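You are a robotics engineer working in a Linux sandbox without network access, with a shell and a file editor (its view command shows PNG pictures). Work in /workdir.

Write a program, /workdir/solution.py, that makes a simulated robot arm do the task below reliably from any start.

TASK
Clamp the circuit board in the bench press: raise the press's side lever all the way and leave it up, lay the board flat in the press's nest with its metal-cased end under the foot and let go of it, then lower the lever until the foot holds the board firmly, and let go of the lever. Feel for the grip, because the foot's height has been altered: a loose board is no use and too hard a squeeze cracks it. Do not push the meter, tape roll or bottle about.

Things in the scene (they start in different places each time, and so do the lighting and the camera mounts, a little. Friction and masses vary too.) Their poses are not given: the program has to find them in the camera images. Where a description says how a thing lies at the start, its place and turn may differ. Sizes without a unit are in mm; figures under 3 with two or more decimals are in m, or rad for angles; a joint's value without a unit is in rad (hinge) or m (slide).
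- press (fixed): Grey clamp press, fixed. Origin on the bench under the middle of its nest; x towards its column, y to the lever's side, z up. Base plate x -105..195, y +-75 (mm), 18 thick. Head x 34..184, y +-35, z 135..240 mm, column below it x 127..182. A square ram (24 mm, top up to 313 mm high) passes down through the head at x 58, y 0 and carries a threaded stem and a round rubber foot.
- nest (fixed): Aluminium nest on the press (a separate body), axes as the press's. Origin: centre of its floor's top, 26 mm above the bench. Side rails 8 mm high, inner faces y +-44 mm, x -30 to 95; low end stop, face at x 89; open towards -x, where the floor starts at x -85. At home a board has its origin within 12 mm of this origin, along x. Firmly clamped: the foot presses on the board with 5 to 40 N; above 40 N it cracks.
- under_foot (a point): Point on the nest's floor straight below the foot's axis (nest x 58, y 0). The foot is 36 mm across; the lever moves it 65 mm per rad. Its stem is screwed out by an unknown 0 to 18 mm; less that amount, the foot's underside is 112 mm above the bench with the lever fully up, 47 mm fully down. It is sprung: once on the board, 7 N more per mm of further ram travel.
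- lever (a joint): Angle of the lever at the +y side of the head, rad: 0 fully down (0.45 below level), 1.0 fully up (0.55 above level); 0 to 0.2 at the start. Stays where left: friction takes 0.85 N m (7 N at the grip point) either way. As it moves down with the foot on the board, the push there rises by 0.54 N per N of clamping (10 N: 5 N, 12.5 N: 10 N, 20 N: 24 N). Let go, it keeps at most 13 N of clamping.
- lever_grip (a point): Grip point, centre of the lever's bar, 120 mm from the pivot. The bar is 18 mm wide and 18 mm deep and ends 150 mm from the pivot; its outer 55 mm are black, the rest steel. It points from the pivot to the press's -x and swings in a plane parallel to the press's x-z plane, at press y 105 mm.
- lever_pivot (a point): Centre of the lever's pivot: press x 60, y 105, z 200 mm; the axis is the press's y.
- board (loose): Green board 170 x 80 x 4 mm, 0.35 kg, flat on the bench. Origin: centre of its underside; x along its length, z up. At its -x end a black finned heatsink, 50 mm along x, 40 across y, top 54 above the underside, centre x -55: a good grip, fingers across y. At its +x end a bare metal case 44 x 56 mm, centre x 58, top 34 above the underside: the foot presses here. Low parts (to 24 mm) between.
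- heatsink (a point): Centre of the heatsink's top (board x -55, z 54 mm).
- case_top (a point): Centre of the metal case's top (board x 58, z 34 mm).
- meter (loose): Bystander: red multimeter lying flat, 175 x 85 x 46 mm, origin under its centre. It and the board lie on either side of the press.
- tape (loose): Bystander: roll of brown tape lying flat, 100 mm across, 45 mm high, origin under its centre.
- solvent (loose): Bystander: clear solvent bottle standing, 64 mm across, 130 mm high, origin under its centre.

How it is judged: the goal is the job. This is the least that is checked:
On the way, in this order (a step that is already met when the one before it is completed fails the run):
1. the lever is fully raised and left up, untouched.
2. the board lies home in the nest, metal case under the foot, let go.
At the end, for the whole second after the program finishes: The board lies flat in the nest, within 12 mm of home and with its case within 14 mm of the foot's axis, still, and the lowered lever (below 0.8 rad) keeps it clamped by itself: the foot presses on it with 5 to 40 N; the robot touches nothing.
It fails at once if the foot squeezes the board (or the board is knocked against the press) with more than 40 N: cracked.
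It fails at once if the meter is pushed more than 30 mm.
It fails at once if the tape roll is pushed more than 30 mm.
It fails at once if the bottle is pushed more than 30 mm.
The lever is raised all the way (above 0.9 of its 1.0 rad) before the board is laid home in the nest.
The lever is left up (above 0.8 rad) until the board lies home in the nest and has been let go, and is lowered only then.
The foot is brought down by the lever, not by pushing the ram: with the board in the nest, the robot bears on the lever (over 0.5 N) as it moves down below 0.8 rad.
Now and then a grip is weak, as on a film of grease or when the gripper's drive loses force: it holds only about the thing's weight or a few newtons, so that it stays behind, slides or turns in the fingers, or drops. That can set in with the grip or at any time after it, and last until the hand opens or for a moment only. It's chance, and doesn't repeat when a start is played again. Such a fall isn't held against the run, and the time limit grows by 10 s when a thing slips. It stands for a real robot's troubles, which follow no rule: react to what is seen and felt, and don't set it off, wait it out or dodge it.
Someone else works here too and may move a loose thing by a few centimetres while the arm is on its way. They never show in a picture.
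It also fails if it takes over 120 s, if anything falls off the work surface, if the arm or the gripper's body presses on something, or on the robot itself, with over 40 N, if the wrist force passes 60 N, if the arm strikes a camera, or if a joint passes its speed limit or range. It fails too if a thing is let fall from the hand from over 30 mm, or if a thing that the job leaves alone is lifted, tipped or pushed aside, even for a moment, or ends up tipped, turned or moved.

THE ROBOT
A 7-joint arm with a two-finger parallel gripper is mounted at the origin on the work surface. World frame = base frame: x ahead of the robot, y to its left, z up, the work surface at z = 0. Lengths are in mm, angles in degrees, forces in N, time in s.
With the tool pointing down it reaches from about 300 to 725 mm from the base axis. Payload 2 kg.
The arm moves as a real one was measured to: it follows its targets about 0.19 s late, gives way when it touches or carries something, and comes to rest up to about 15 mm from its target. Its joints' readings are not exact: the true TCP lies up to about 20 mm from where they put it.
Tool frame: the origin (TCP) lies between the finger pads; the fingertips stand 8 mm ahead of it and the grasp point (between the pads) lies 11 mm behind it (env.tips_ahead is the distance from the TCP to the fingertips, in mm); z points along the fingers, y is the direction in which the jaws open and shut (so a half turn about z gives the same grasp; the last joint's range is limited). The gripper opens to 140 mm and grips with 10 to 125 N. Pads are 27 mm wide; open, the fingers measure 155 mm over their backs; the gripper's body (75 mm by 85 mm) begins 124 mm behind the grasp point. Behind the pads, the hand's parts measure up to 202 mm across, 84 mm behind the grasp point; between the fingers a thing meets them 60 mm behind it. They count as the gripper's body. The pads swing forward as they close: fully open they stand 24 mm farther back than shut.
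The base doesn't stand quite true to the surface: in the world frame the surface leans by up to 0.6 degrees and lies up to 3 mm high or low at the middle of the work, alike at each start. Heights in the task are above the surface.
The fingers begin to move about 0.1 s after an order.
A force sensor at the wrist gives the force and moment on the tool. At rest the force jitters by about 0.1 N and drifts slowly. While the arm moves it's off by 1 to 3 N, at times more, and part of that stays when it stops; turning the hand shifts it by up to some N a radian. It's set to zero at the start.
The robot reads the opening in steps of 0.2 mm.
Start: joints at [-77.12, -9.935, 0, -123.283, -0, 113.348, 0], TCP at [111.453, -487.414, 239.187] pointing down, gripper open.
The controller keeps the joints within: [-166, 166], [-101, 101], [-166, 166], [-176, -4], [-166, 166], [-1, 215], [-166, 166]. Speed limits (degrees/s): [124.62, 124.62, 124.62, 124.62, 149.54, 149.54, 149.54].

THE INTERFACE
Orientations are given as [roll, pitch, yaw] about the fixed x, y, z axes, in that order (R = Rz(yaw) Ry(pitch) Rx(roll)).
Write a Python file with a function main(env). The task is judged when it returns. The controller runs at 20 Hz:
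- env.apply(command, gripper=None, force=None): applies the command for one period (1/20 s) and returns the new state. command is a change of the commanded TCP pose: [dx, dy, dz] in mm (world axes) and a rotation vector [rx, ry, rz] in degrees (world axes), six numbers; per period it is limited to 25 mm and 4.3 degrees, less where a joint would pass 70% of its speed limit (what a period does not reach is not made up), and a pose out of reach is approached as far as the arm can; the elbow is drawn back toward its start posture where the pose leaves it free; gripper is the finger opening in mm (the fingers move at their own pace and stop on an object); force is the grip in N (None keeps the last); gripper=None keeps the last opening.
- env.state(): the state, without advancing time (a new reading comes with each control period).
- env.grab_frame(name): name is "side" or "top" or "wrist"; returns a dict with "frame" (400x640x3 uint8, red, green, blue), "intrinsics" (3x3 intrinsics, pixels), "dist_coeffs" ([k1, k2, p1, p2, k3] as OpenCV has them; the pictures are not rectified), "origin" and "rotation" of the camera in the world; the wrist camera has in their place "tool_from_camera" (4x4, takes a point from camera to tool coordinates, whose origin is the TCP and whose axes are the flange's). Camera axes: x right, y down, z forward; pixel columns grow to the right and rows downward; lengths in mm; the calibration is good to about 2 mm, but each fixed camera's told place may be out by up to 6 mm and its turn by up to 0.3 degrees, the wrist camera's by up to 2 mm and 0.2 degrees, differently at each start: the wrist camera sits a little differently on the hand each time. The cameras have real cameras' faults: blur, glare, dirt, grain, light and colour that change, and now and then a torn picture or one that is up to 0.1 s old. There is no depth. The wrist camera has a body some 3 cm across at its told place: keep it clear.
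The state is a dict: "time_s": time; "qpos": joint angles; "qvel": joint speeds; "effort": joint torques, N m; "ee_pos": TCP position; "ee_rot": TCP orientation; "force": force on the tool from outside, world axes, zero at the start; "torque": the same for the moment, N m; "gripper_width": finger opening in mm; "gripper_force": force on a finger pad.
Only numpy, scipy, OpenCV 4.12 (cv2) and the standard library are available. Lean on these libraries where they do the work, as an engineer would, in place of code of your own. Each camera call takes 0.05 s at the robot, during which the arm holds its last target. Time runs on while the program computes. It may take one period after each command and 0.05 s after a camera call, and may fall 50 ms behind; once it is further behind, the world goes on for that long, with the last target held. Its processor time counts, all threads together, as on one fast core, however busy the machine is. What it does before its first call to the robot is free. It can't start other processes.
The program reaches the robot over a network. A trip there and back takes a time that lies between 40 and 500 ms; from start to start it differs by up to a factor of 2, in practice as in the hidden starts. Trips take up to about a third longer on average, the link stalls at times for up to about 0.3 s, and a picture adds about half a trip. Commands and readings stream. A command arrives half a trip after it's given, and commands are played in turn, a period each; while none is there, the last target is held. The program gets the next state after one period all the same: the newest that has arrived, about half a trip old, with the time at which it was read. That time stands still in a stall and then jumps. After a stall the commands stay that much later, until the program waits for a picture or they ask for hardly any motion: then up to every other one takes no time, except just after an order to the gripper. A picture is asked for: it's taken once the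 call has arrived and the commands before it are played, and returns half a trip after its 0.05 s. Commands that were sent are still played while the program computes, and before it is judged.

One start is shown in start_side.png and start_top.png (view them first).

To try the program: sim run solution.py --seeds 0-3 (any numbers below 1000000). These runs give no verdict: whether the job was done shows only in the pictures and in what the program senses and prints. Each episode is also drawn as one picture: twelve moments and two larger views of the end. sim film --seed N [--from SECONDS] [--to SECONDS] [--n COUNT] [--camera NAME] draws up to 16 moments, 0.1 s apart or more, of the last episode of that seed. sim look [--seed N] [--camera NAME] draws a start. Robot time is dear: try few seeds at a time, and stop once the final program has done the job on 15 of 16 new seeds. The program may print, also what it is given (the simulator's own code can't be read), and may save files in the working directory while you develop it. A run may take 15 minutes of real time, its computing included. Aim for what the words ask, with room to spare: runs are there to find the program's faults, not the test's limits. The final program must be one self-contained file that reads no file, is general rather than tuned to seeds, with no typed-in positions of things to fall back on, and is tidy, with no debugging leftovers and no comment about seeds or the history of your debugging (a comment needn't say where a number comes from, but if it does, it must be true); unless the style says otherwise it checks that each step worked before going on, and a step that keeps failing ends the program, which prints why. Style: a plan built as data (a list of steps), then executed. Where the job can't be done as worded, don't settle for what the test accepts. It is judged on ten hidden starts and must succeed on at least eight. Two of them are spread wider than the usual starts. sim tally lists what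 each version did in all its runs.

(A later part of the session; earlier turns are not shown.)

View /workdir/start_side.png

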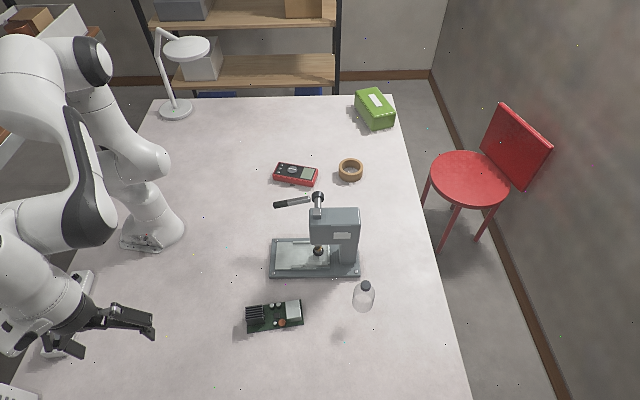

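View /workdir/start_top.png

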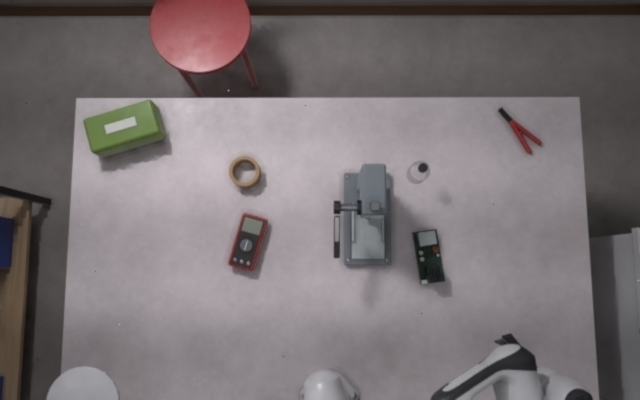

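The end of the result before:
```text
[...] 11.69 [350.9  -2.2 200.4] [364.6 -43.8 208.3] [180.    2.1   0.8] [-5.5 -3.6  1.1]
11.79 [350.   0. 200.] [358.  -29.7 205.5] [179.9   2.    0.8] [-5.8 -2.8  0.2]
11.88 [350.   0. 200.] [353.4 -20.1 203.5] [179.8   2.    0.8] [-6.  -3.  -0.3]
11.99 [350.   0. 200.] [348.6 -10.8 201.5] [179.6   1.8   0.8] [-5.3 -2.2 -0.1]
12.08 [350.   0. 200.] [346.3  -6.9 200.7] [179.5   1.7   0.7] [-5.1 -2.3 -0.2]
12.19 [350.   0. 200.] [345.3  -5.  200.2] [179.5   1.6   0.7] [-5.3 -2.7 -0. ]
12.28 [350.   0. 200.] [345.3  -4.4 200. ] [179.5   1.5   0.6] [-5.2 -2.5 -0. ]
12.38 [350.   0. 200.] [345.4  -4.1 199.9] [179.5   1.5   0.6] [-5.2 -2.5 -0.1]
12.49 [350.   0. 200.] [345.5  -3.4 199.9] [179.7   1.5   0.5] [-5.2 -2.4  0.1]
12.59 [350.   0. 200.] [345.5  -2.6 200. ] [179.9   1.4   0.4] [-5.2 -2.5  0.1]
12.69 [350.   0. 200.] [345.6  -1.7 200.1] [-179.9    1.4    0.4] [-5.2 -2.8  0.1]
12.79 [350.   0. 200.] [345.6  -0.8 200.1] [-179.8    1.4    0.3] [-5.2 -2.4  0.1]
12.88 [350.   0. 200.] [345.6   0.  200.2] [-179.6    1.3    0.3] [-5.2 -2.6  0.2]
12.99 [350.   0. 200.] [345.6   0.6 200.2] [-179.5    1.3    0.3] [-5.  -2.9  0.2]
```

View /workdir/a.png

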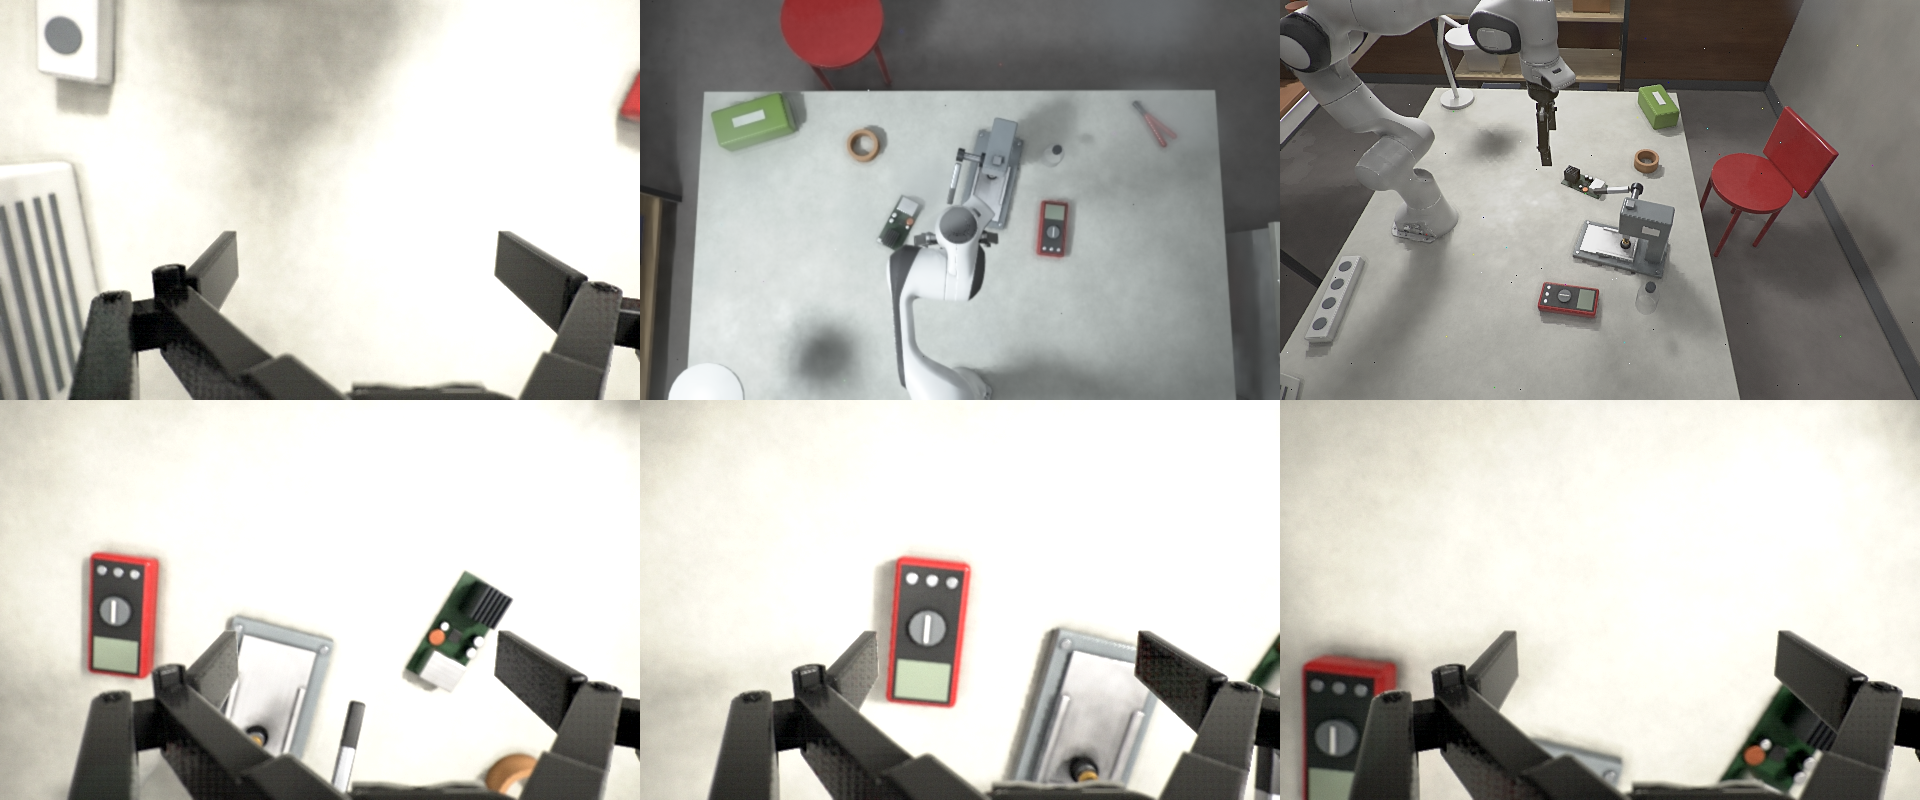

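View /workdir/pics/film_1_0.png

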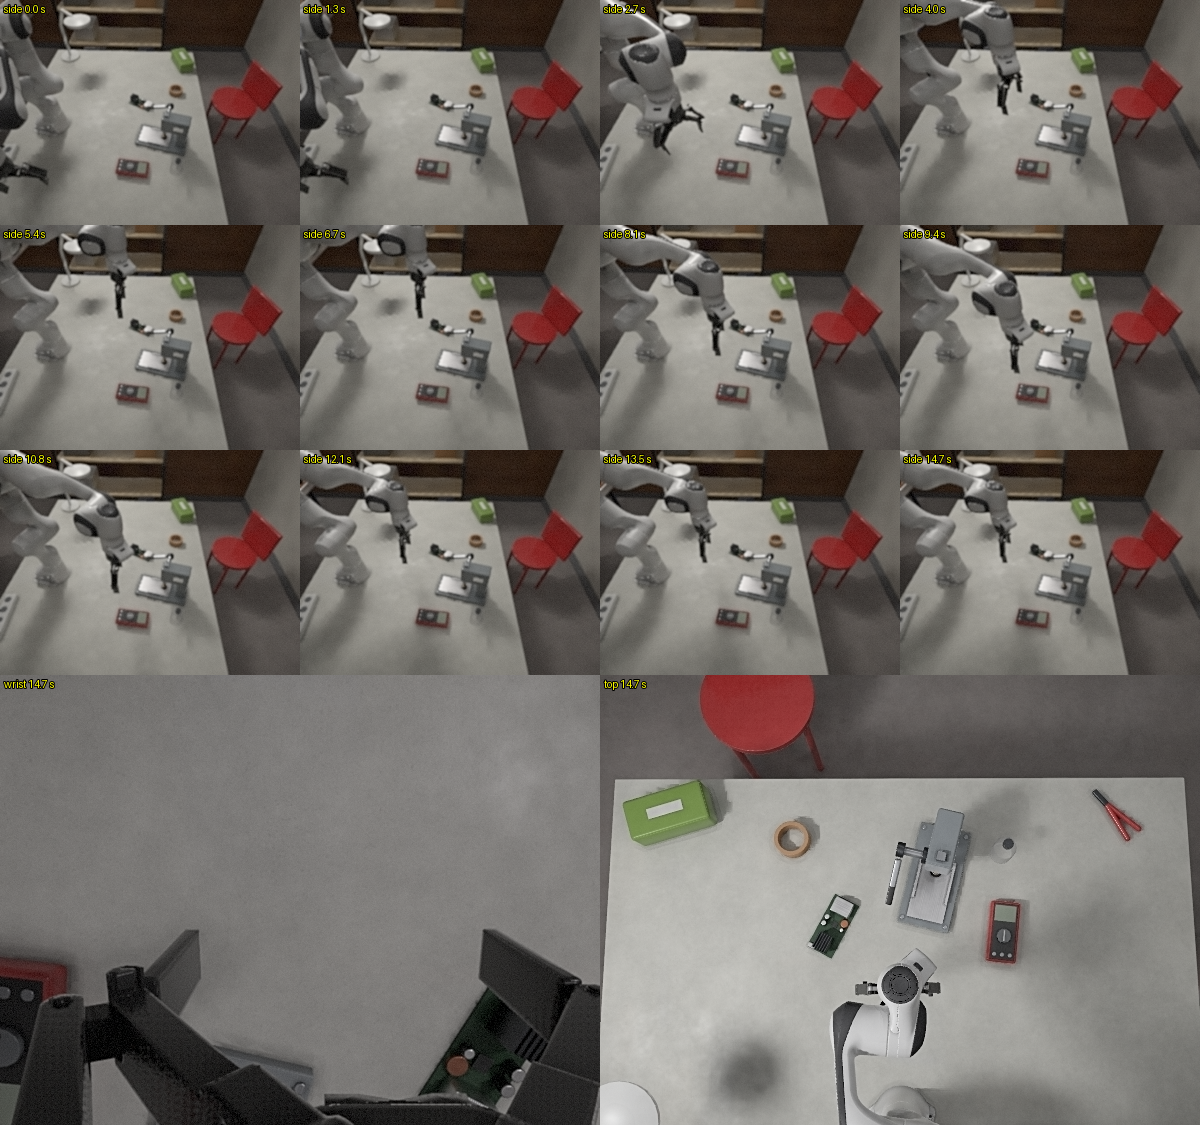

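```bash
cd /workdir; cat > dev/probe2.py <<'E'
import numpy as np, pickle
def main(env):
    out=[(n,env.grab_frame(n),env.state()) for n in ('top','side','top','side')]
    k='%06d'%(abs(out[0][1]['origin'][0])*1000)
    pickle.dump(out,open('dev/data/s_%s.pkl'%k,'wb')); print(k,env.state()['time_s'])
E
sim run dev/probe2.py --seeds 0-29 > dev/p2.txt; python3 - <<'E'
import re,os
t=open('dev/p2.txt').read()
for s,k,tt in re.findall(r'seed (\d+): ran.*?printed:\s+(\d+) (\S+)',t,re.S):
    os.rename(f'dev/data/s_{k}.pkl',f'dev/data/start{s}.pkl'); print(s,tt,end='; ')
import cv2,numpy as np,pickle
T=[];S=[]
for s in range(30):
    o=pickle.load(open(f'dev/data/start{s}.pkl','rb'))
    T.append(o[0][1]['frame'][100:330,170:500,::-1]);S.append(o[1][1]['frame'][110:370,160:490,::-1])
cv2.imwrite('a.png',np.vstack([np.hstack(T[6*i:6*i+6]) for i in range(5)]))
cv2.imwrite('b.png',np.vstack([np.hstack(S[6*i:6*i+6]) for i in range(5)]))
E
```

View /workdir/a.png

View /workdir/b.png

```text
0 1.1583; 1 1.6833; 2 1.4833; 3 1.7333; 4 1.2333; 5 1.525; 6 1.4583; 7 1.8; 8 1.1667; 9 1.4083; 10 1.6167; 11 1.6417; 12 1.2417; 13 1.4917; 14 1.1583; 15 1.3167; 16 1.475; 17 1.2333; 18 1.2083; 19 1.7167; 20 1.6333; 21 1.0917; 22 1.3167; 23 1.8583; 24 1.425; 25 1.5917; 26 1.3917; 27 1.45; 28 1.175; 29 1.575;
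```

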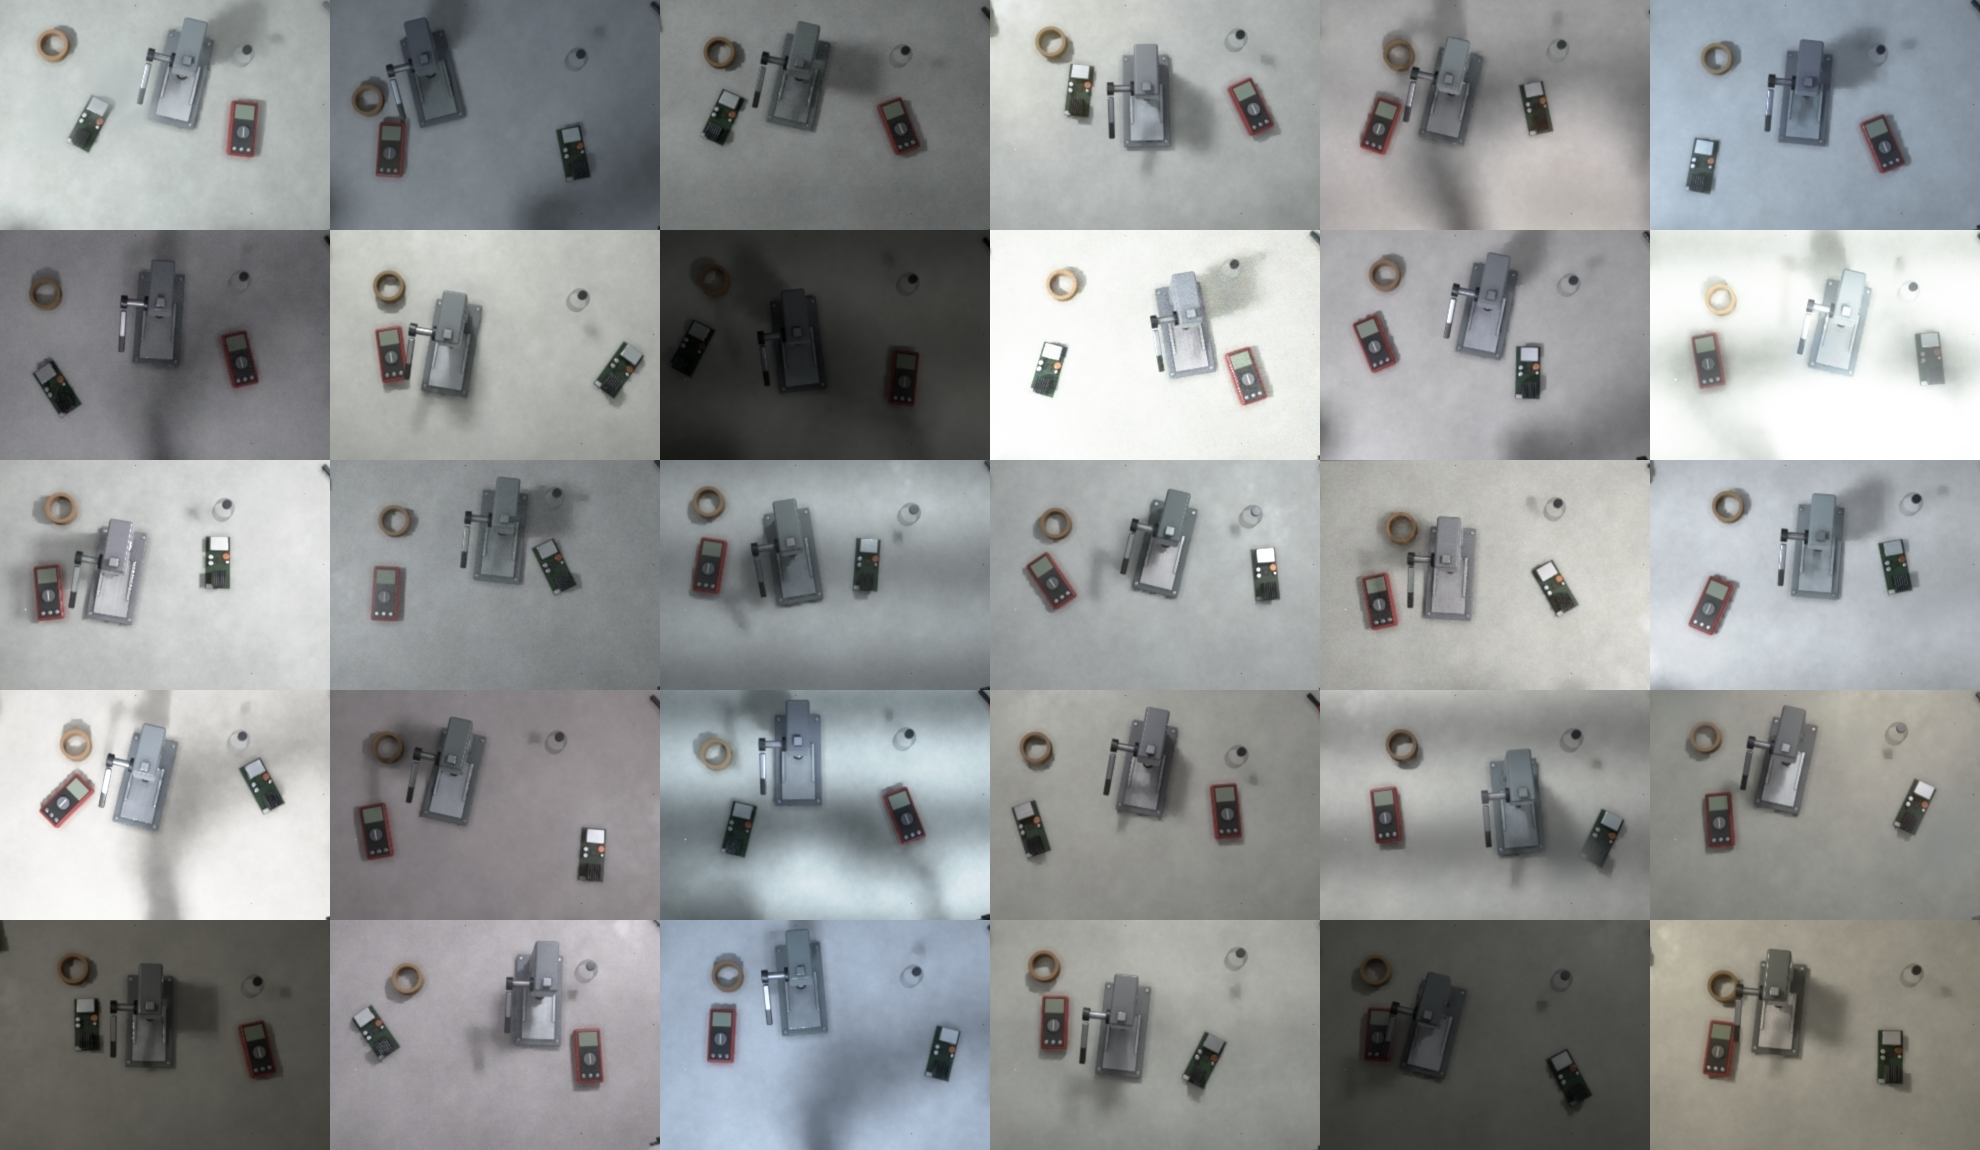

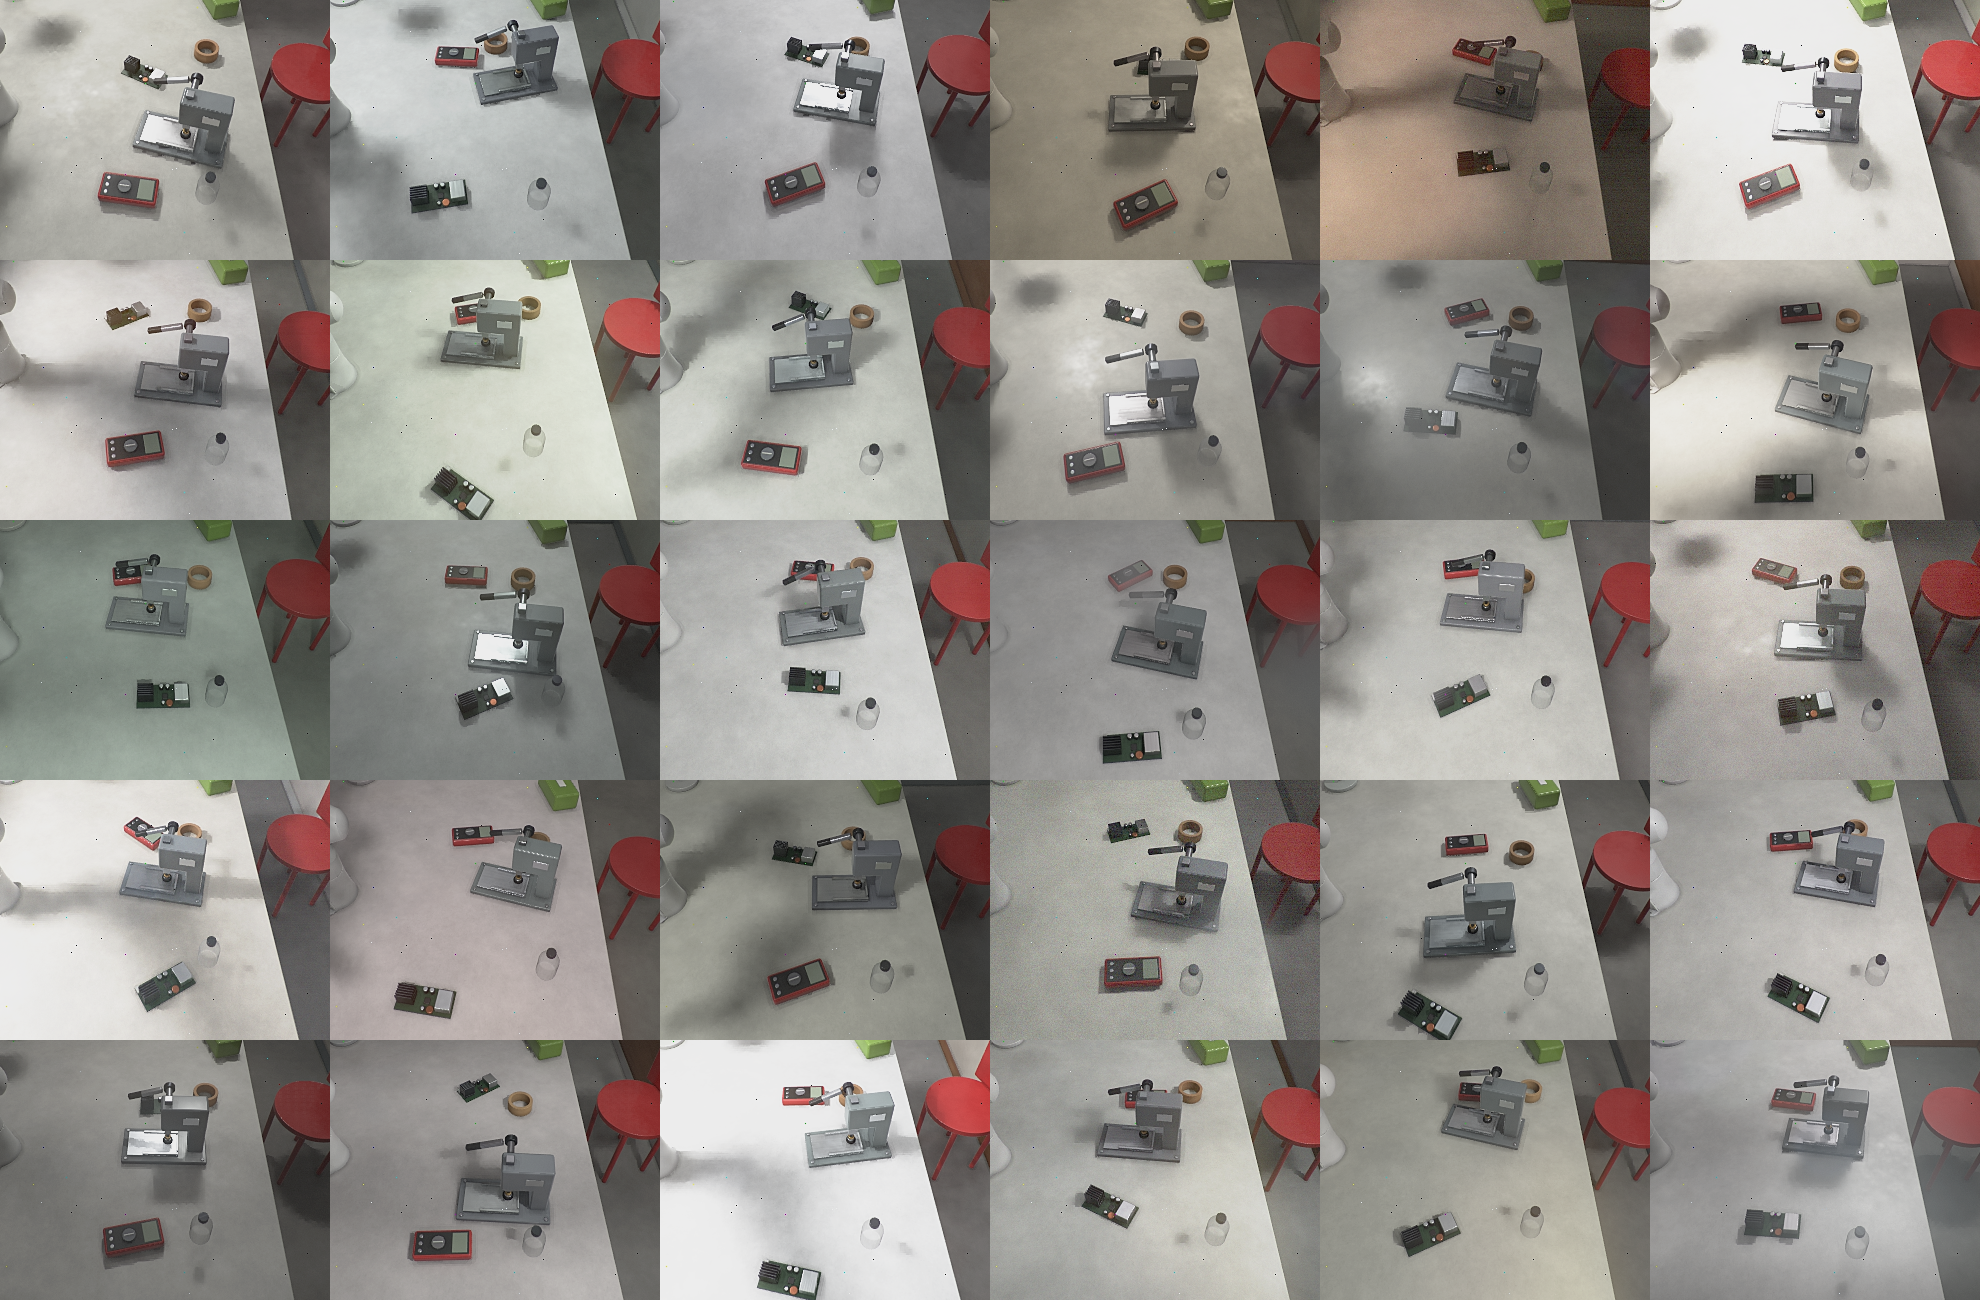

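```bash
cd /workdir; cat > dev/vis0.py <<'E'
import numpy as np, cv2
from scipy.spatial.transform import Rotation as Rot
def pose(p=(0,0,0),rpy=(0,0,0)):
    T=np.eye(4);T[:3,:3]=Rot.from_euler('xyz',rpy,degrees=True).as_matrix();T[:3,3]=p;return T
def box_edges(b,step):
    lo,hi=np.array(b,float).reshape(3,2).T
    P=[];D=[]
    for a in range(3):
        u,v=(a+1)%3,(a+2)%3
        n=int((hi[a]-lo[a])/step)
        for cu in(lo[u],hi[u]):
            for cv in(lo[v],hi[v]):
                for t in (np.arange(n)+.5)/max(n,1):
                    p=np.zeros(3);p[a]=lo[a]+t*(hi[a]-lo[a]);p[u]=cu;p[v]=cv;P.append(p);D.append(np.eye(3)[a])
    return np.array(P).reshape(-1,3),np.array(D).reshape(-1,3)
def hidden(P,eye,boxes):
    B=np.array(boxes,float).reshape(-1,3,2)
    d=eye-P; d=np.where(abs(d)<1e-6,1e-6,d)
    t0=(B[None,:,:,0]+.2-P[:,None])/d[:,None];t1=(B[None,:,:,1]-.2-P[:,None])/d[:,None]
    a=np.minimum(t0,t1).max(2);b=np.maximum(t0,t1).min(2)
    return ((a<b)&(b>0)&(a<1)).any(1)
PRESS=[(-105,195,-75,75,0,18),(34,184,-35,35,135,240),(127,182,-35,35,18,135),(-85,95,-50,50,18,26),(-85,-30,96,114,145,165),(40,80,90,120,180,220)]
BOARD=[(-85,85,-40,40,0,4),(-80,-30,-20,20,4,54),(36,80,-28,28,4,34)]
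def search(f,boxes,xs,ys,yaws,step=14):
    C=pose(f['origin'],f['rotation']);K=f['intrinsics']
    g=np.log(cv2.GaussianBlur(f['frame'].astype(np.float32),(0,0),1.0)+12)
    gx=cv2.Sobel(g,-1,1,0)/8;gy=cv2.Sobel(g,-1,0,1)/8
    maps=[]
    for a in np.arange(12)*np.pi/12:
        al=np.abs(gx*np.cos(a)+gy*np.sin(a)).max(2);ac=np.abs(-gx*np.sin(a)+gy*np.cos(a)).max(2)
        m=np.maximum(al-ac,0); maps.append(cv2.GaussianBlur(m/(m+.04),(0,0),.8))
    maps=np.array(maps,np.float32)
    E=[box_edges(b,step) for b in boxes];P=np.vstack([e[0] for e in E]);D=np.vstack([e[1] for e in E])
    G=np.stack(np.meshgrid(xs,ys,[0.],indexing='ij'),-1).reshape(-1,3);out=[]
    M=K@np.linalg.inv(C)[:3]
    for yaw in yaws:
        T=pose(G.mean(0),(0,0,yaw));eye=(np.linalg.inv(T)@C)[:3,3]
        v=~hidden(P,eye,boxes)&(D[:,2]==0);p=P[v]@T[:3,:3].T;d=D[v]@T[:3,:3].T
        h=lambda X:X@M[:,:3].T+M[:,3]
        a=h(p+T[:3,3]);b=h(p+d+T[:3,3]);t=b[:,:2]/b[:,2:]-a[:,:2]/a[:,2:]
        k=np.round((np.arctan2(t[:,1],t[:,0])+np.pi/2)/(np.pi/12)).astype(int)%12
        q=h(G).astype(np.float32)[:,None]+(p@M[:,:3].T).astype(np.float32)[None]
        u=np.clip(q[...,0]/q[...,2]+.5,0,639).astype(int);w=np.clip(q[...,1]/q[...,2]+.5,0,399).astype(int)
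        out.append(maps[k[None],w,u].mean(1))
    out=np.array(out);i,j=np.unravel_index(out.argmax(),out.shape)
    return G[j],yaws[i],out[i,j]
E
cat > dev/probe3.py <<'E'
import numpy as np, pickle
E
cat dev/vis0.py >> dev/probe3.py; cat >> dev/probe3.py <<'E'
def main(env):
    np.set_printoptions(precision=1,suppress=True,linewidth=200)
    s=env.state()
    out={'log':[],'fr':[]}
    f=env.grab_frame('top')
    pp,py,_=search(f,PRESS,np.arange(520,720,6.),np.arange(-150,150,6.),np.arange(-21,22,3.))
    c=[search(f,BOARD,np.arange(440,660,6.),sg*np.arange(170,420,6.),np.arange(-40,41,5.),10) for sg in (1,-1)]
    bp,by,_=max(c,key=lambda x:x[2])
    print(pp,py,c)
    TP=pose(pp,(0,0,py));TB=pose(bp,(0,0,by));out['TP']=TP;out['TB']=TB
    p=np.array(s['ee_pos']); R=Rot.from_euler('xyz',s['ee_rot'],degrees=True)
    def go(T1,T,hold=20,g=None):
        nonlocal p,R
        p1=T1[:3,3];R1=Rot.from_matrix(T1[:3,:3])
        n=int(T*20); u=np.linspace(0,1,n+1); u=u*u*(3-2*u)
        d=np.array(p1)-p; rv=(R1*R.inv()).as_rotvec(degrees=True)
        for a,du in zip(u[1:],np.diff(u)):
            st=env.apply(np.r_[d*du,rv*du],g); out['log'].append((p+d*a,st))
        p=np.array(p1,float);R=R1
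        for i in range(hold):
            st=env.apply(np.zeros(6)); out['log'].append((p,st))
        if hold:
            f=env.grab_frame('wrist'); out['fr'].append(('wrist',f,env.state()))
            print(p,R.as_euler('xyz',degrees=True),'->',st['time_s'],st['ee_pos'],st['ee_rot'],st['force'],st['qpos'])
    go(pose([330,-330,330],[180,0,-40]),1.3,0)
    go(TP@pose([-130,70,260],[180,-28,0]),2)
    go(TP@pose([-90,105,215],[180,-28,0]),.8,g=60)
    go(TP@pose([-170,0,200],[180,-28,0]),1,g=140)
    go(TP@pose([-70,0,110],[180,0,0]),1.5,g=40)
    go(TP@pose([-200,0,200],[180,0,0]),1.2,0,g=140)
    go(TB@pose([-130,0,180],[180,-20,0]),2)
    go(TB@pose([-55,0,110],[180,0,0]),1,g=90)
    pickle.dump(out,open('dev/data/p3_%d.pkl'%pp[1],'wb'))
E
sim run dev/probe3.py --seeds 5; sim run dev/probe3.py --seeds 15; ls dev/data
```

```text
seed 5: ran (22.27 s, 1.12 s of it while the program computed)
  peaks (forces smoothed over 0.04 s; joint_speed as a share of its limit): {'wrist_N': 1.56, 'joint_speed': 0.55}
  printed:
    [544. -12.   0.] -6.0 [(array([440., 314.,   0.]), np.float64(-5.0), np.float32(0.29924086)), (array([ 440., -260.,    0.]), np.float64(25.0), np.float32(0.55767435))]
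    [422.   71.2 260. ] [180. -28.  -6.] -> 5.7167 [416.7  68.2 258.5] [179.4 -27.   -5.7] [-2.5 -1.7 -1.3] [ -10.7  -54.9   25.6 -162.2   19.2  135.7    4.7]
    [465.5 101.8 215. ] [180. -28.  -6.] -> 7.9583 [458.1  95.7 211.5] [179.1 -27.1  -5.7] [-2.8 -1.5 -1.3] [  -6.9  -39.    26.2 -161.     9.8  149.9   16.2]
    [374.9   5.8 200. ] [180. -28.  -6.] -> 10.3917 [382.1   8.2 203.7] [179.8 -27.9  -6.6] [-2.4 -1.5 -1.3] [ -12.9  -63.7   23.7 -175.6   25.8  140.1   -6.2]
    [474.4  -4.7 110. ] [180.   0.  -6.] -> 13.2917 [479.1   1.4 109.8] [-179.5   -0.6   -5.8] [-1.2 -1.8 -0.1] [ -22.5   -6.    22.4 -138.9    3.7  133.9    3. ]
    [ 322.2 -314.9  180. ] [180. -20.  25.] -> 17.925 [ 324.7 -303.8  180.8] [-179.5  -19.9   24.6] [-1.8 -3.5 -1.1] [ -19.8  -24.4  -34.2 -145.7    7.7  129.   -81.4]
    [ 390.2 -283.2  110. ] [180.   0.  25.] -> 20.4167 [ 392.4 -270.9  110.4] [-179.    -0.4   25.1] [-1.  -3.  -0.1] [ -26.9   -5.    -8.2 -137.8    0.2  132.2  -60.3]
seed 5 drawn, picture: /workdir/pics/film_32_5.png
1 run
seed 15: ran (21.96 s, 1.04 s of it while the program computed)
  peaks (forces smoothed over 0.04 s; joint_speed as a share of its limit): {'wrist_N': 1.56, 'joint_speed': 0.42}
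  printed:
    [574. -42.   0.] -12.0 [(array([506., 320.,   0.]), np.float64(35.0), np.float32(0.59824675)), (array([ 536., -380.,    0.]), np.float64(5.0), np.float32(0.6062699))]
    [461.4  53.5 260. ] [180. -28. -12.] -> 5.6 [455.7  50.3 258.8] [179.3 -27.  -11.7] [-1.5 -0.4 -0.5] [ -13.6  -45.2   25.5 -157.2   12.2  140.    13.3]
    [507.8  79.4 215. ] [180. -28. -12.] -> 7.775 [498.8  75.1 210.5] [179.2 -27.  -11.6] [-1.5 -0.3 -0.3] [ -10.3  -29.9   24.9 -154.9   -0.2  151.7   26.2]
    [407.7  -6.7 200. ] [180. -28. -12.] -> 10.3833 [409.5  -8.8 198.5] [-179.9  -28.1  -12.9] [-1.5 -0.1 -0.3] [  -2.5  -51.6    6.4 -173.3   -4.2  149.    18.6]
    [505.5 -27.4 110. ] [180.   0. -12.] -> 13.2417 [504.6 -31.  106.9] [179.2  -0.8 -12.4] [-1.5 -0.3  0.1] [  -2.4   -1.1   -0.7 -134.1   -1.3  133.7   10.2]
    [ 406.5 -391.3  180. ] [180. -20.   5.] -> 17.825 [ 403.1 -387.8  178.7] [-180.   -19.7    4.6] [-1.8 -0.7 -0.3] [ -20.4   -7.   -30.3 -133.1   18.6  136.9  -68. ]
    [ 481.2 -384.8  110. ] [180.   0.   5.] -> 20.1917 [ 482.7 -382.4  106.4] [-179.9   -0.9    5.4] [-1.7 -0.4  0.2] [ -27.5   16.6  -12.  -110.7    5.2  127.4  -47.4]
seed 15 drawn, picture: /workdir/pics/film_33_15.png
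1 run
p1.pkl
p3_-12.pkl
p3_-42.pkl
start0.pkl
start1.pkl
start10.pkl
start11.pkl
start12.pkl
start13.pkl
start14.pkl
start15.pkl
start16.pkl
start17.pkl
start18.pkl
start19.pkl
start2.pkl
start20.pkl
start21.pkl
start22.pkl
start23.pkl
start24.pkl
start25.pkl
start26.pkl
start27.pkl
start28.pkl
start29.pkl
start3.pkl
start4.pkl
start5.pkl
start6.pkl
start7.pkl
start8.pkl
start9.pkl
```

```bash
cd /workdir; python3 -c "
import cv2,numpy as np,pickle
R=[]
for n in ('-12','-42'):
  o=pickle.load(open(f'dev/data/p3_{n}.pkl','rb'))
  ims=[f['frame'][...,::-1] for n,f,s in o['fr']]
  print(o['fr'][0][1]['tool_from_camera'])
  R+=[np.hstack(ims[:3]),np.hstack(ims[3:])]
cv2.imwrite('a.png',np.vstack(R))
"
```

View /workdir/a.png

```text
[[-3.61318839e-04  9.77926485e-01  2.08948940e-01 -6.98985867e+01]
 [-9.99999744e-01 -2.24155483e-04 -6.80123875e-04  1.97902866e+01]
 [-6.18274100e-04 -2.08949132e-01  9.77926315e-01 -2.17949536e+02]
 [ 0.00000000e+00  0.00000000e+00  0.00000000e+00  1.00000000e+00]]
[[-3.61318839e-04  9.77926485e-01  2.08948940e-01 -6.98918941e+01]
 [-9.99999744e-01 -2.24155483e-04 -6.80123875e-04  1.97926737e+01]
 [-6.18274100e-04 -2.08949132e-01  9.77926315e-01 -2.17952010e+02]
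 [ 0.00000000e+00  0.00000000e+00  0.00000000e+00  1.00000000e+00]]
```

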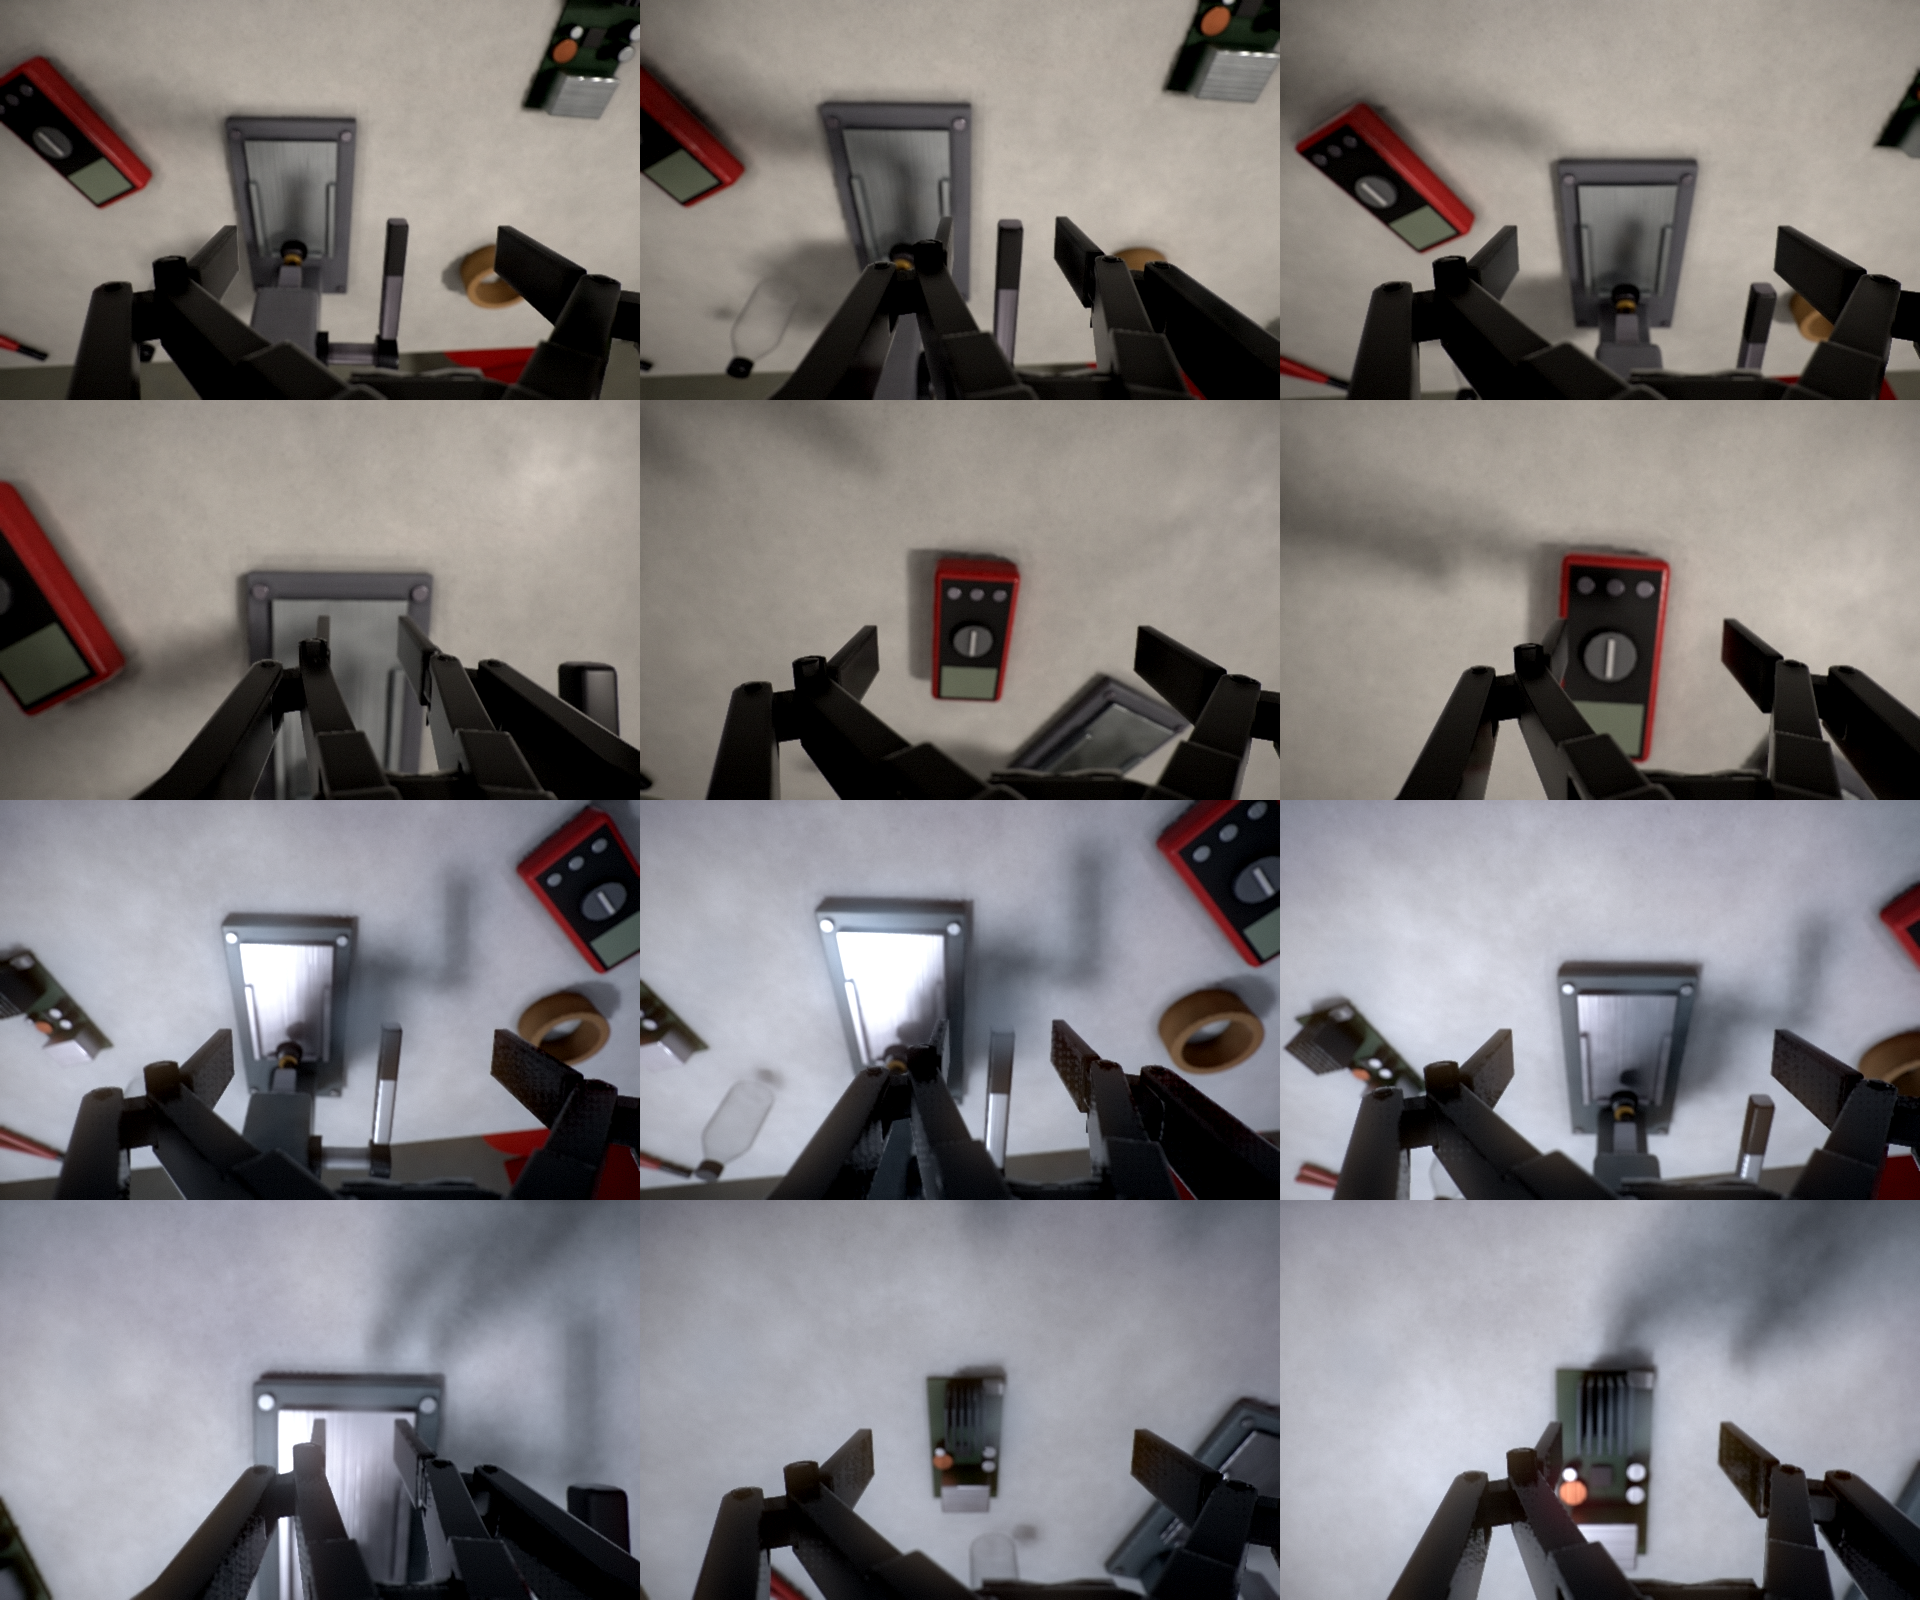

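```bash
cd /workdir; python3 -c "
import cv2,numpy as np,pickle
def z(n,i,x,y,w,h,s):
  o=pickle.load(open(f'dev/data/p3_{n}.pkl','rb')); im=o['fr'][i][1]['frame'][y:y+h,x:x+w,::-1]
  im=(255*(im/255.)**.7).astype(np.uint8)
  return cv2.resize(im,None,fx=s,fy=s,interpolation=cv2.INTER_CUBIC)
cv2.imwrite('a.png',np.vstack([np.hstack([z('-12',0,200,100,225,285,4),z('-42',0,200,100,225,285,4)]),np.hstack([z('-42',4,260,150,150,170,4),z('-42',5,250,155,150,170,4),z('-12',3,290,160,150,170,4)])]))
"
```

View /workdir/a.png

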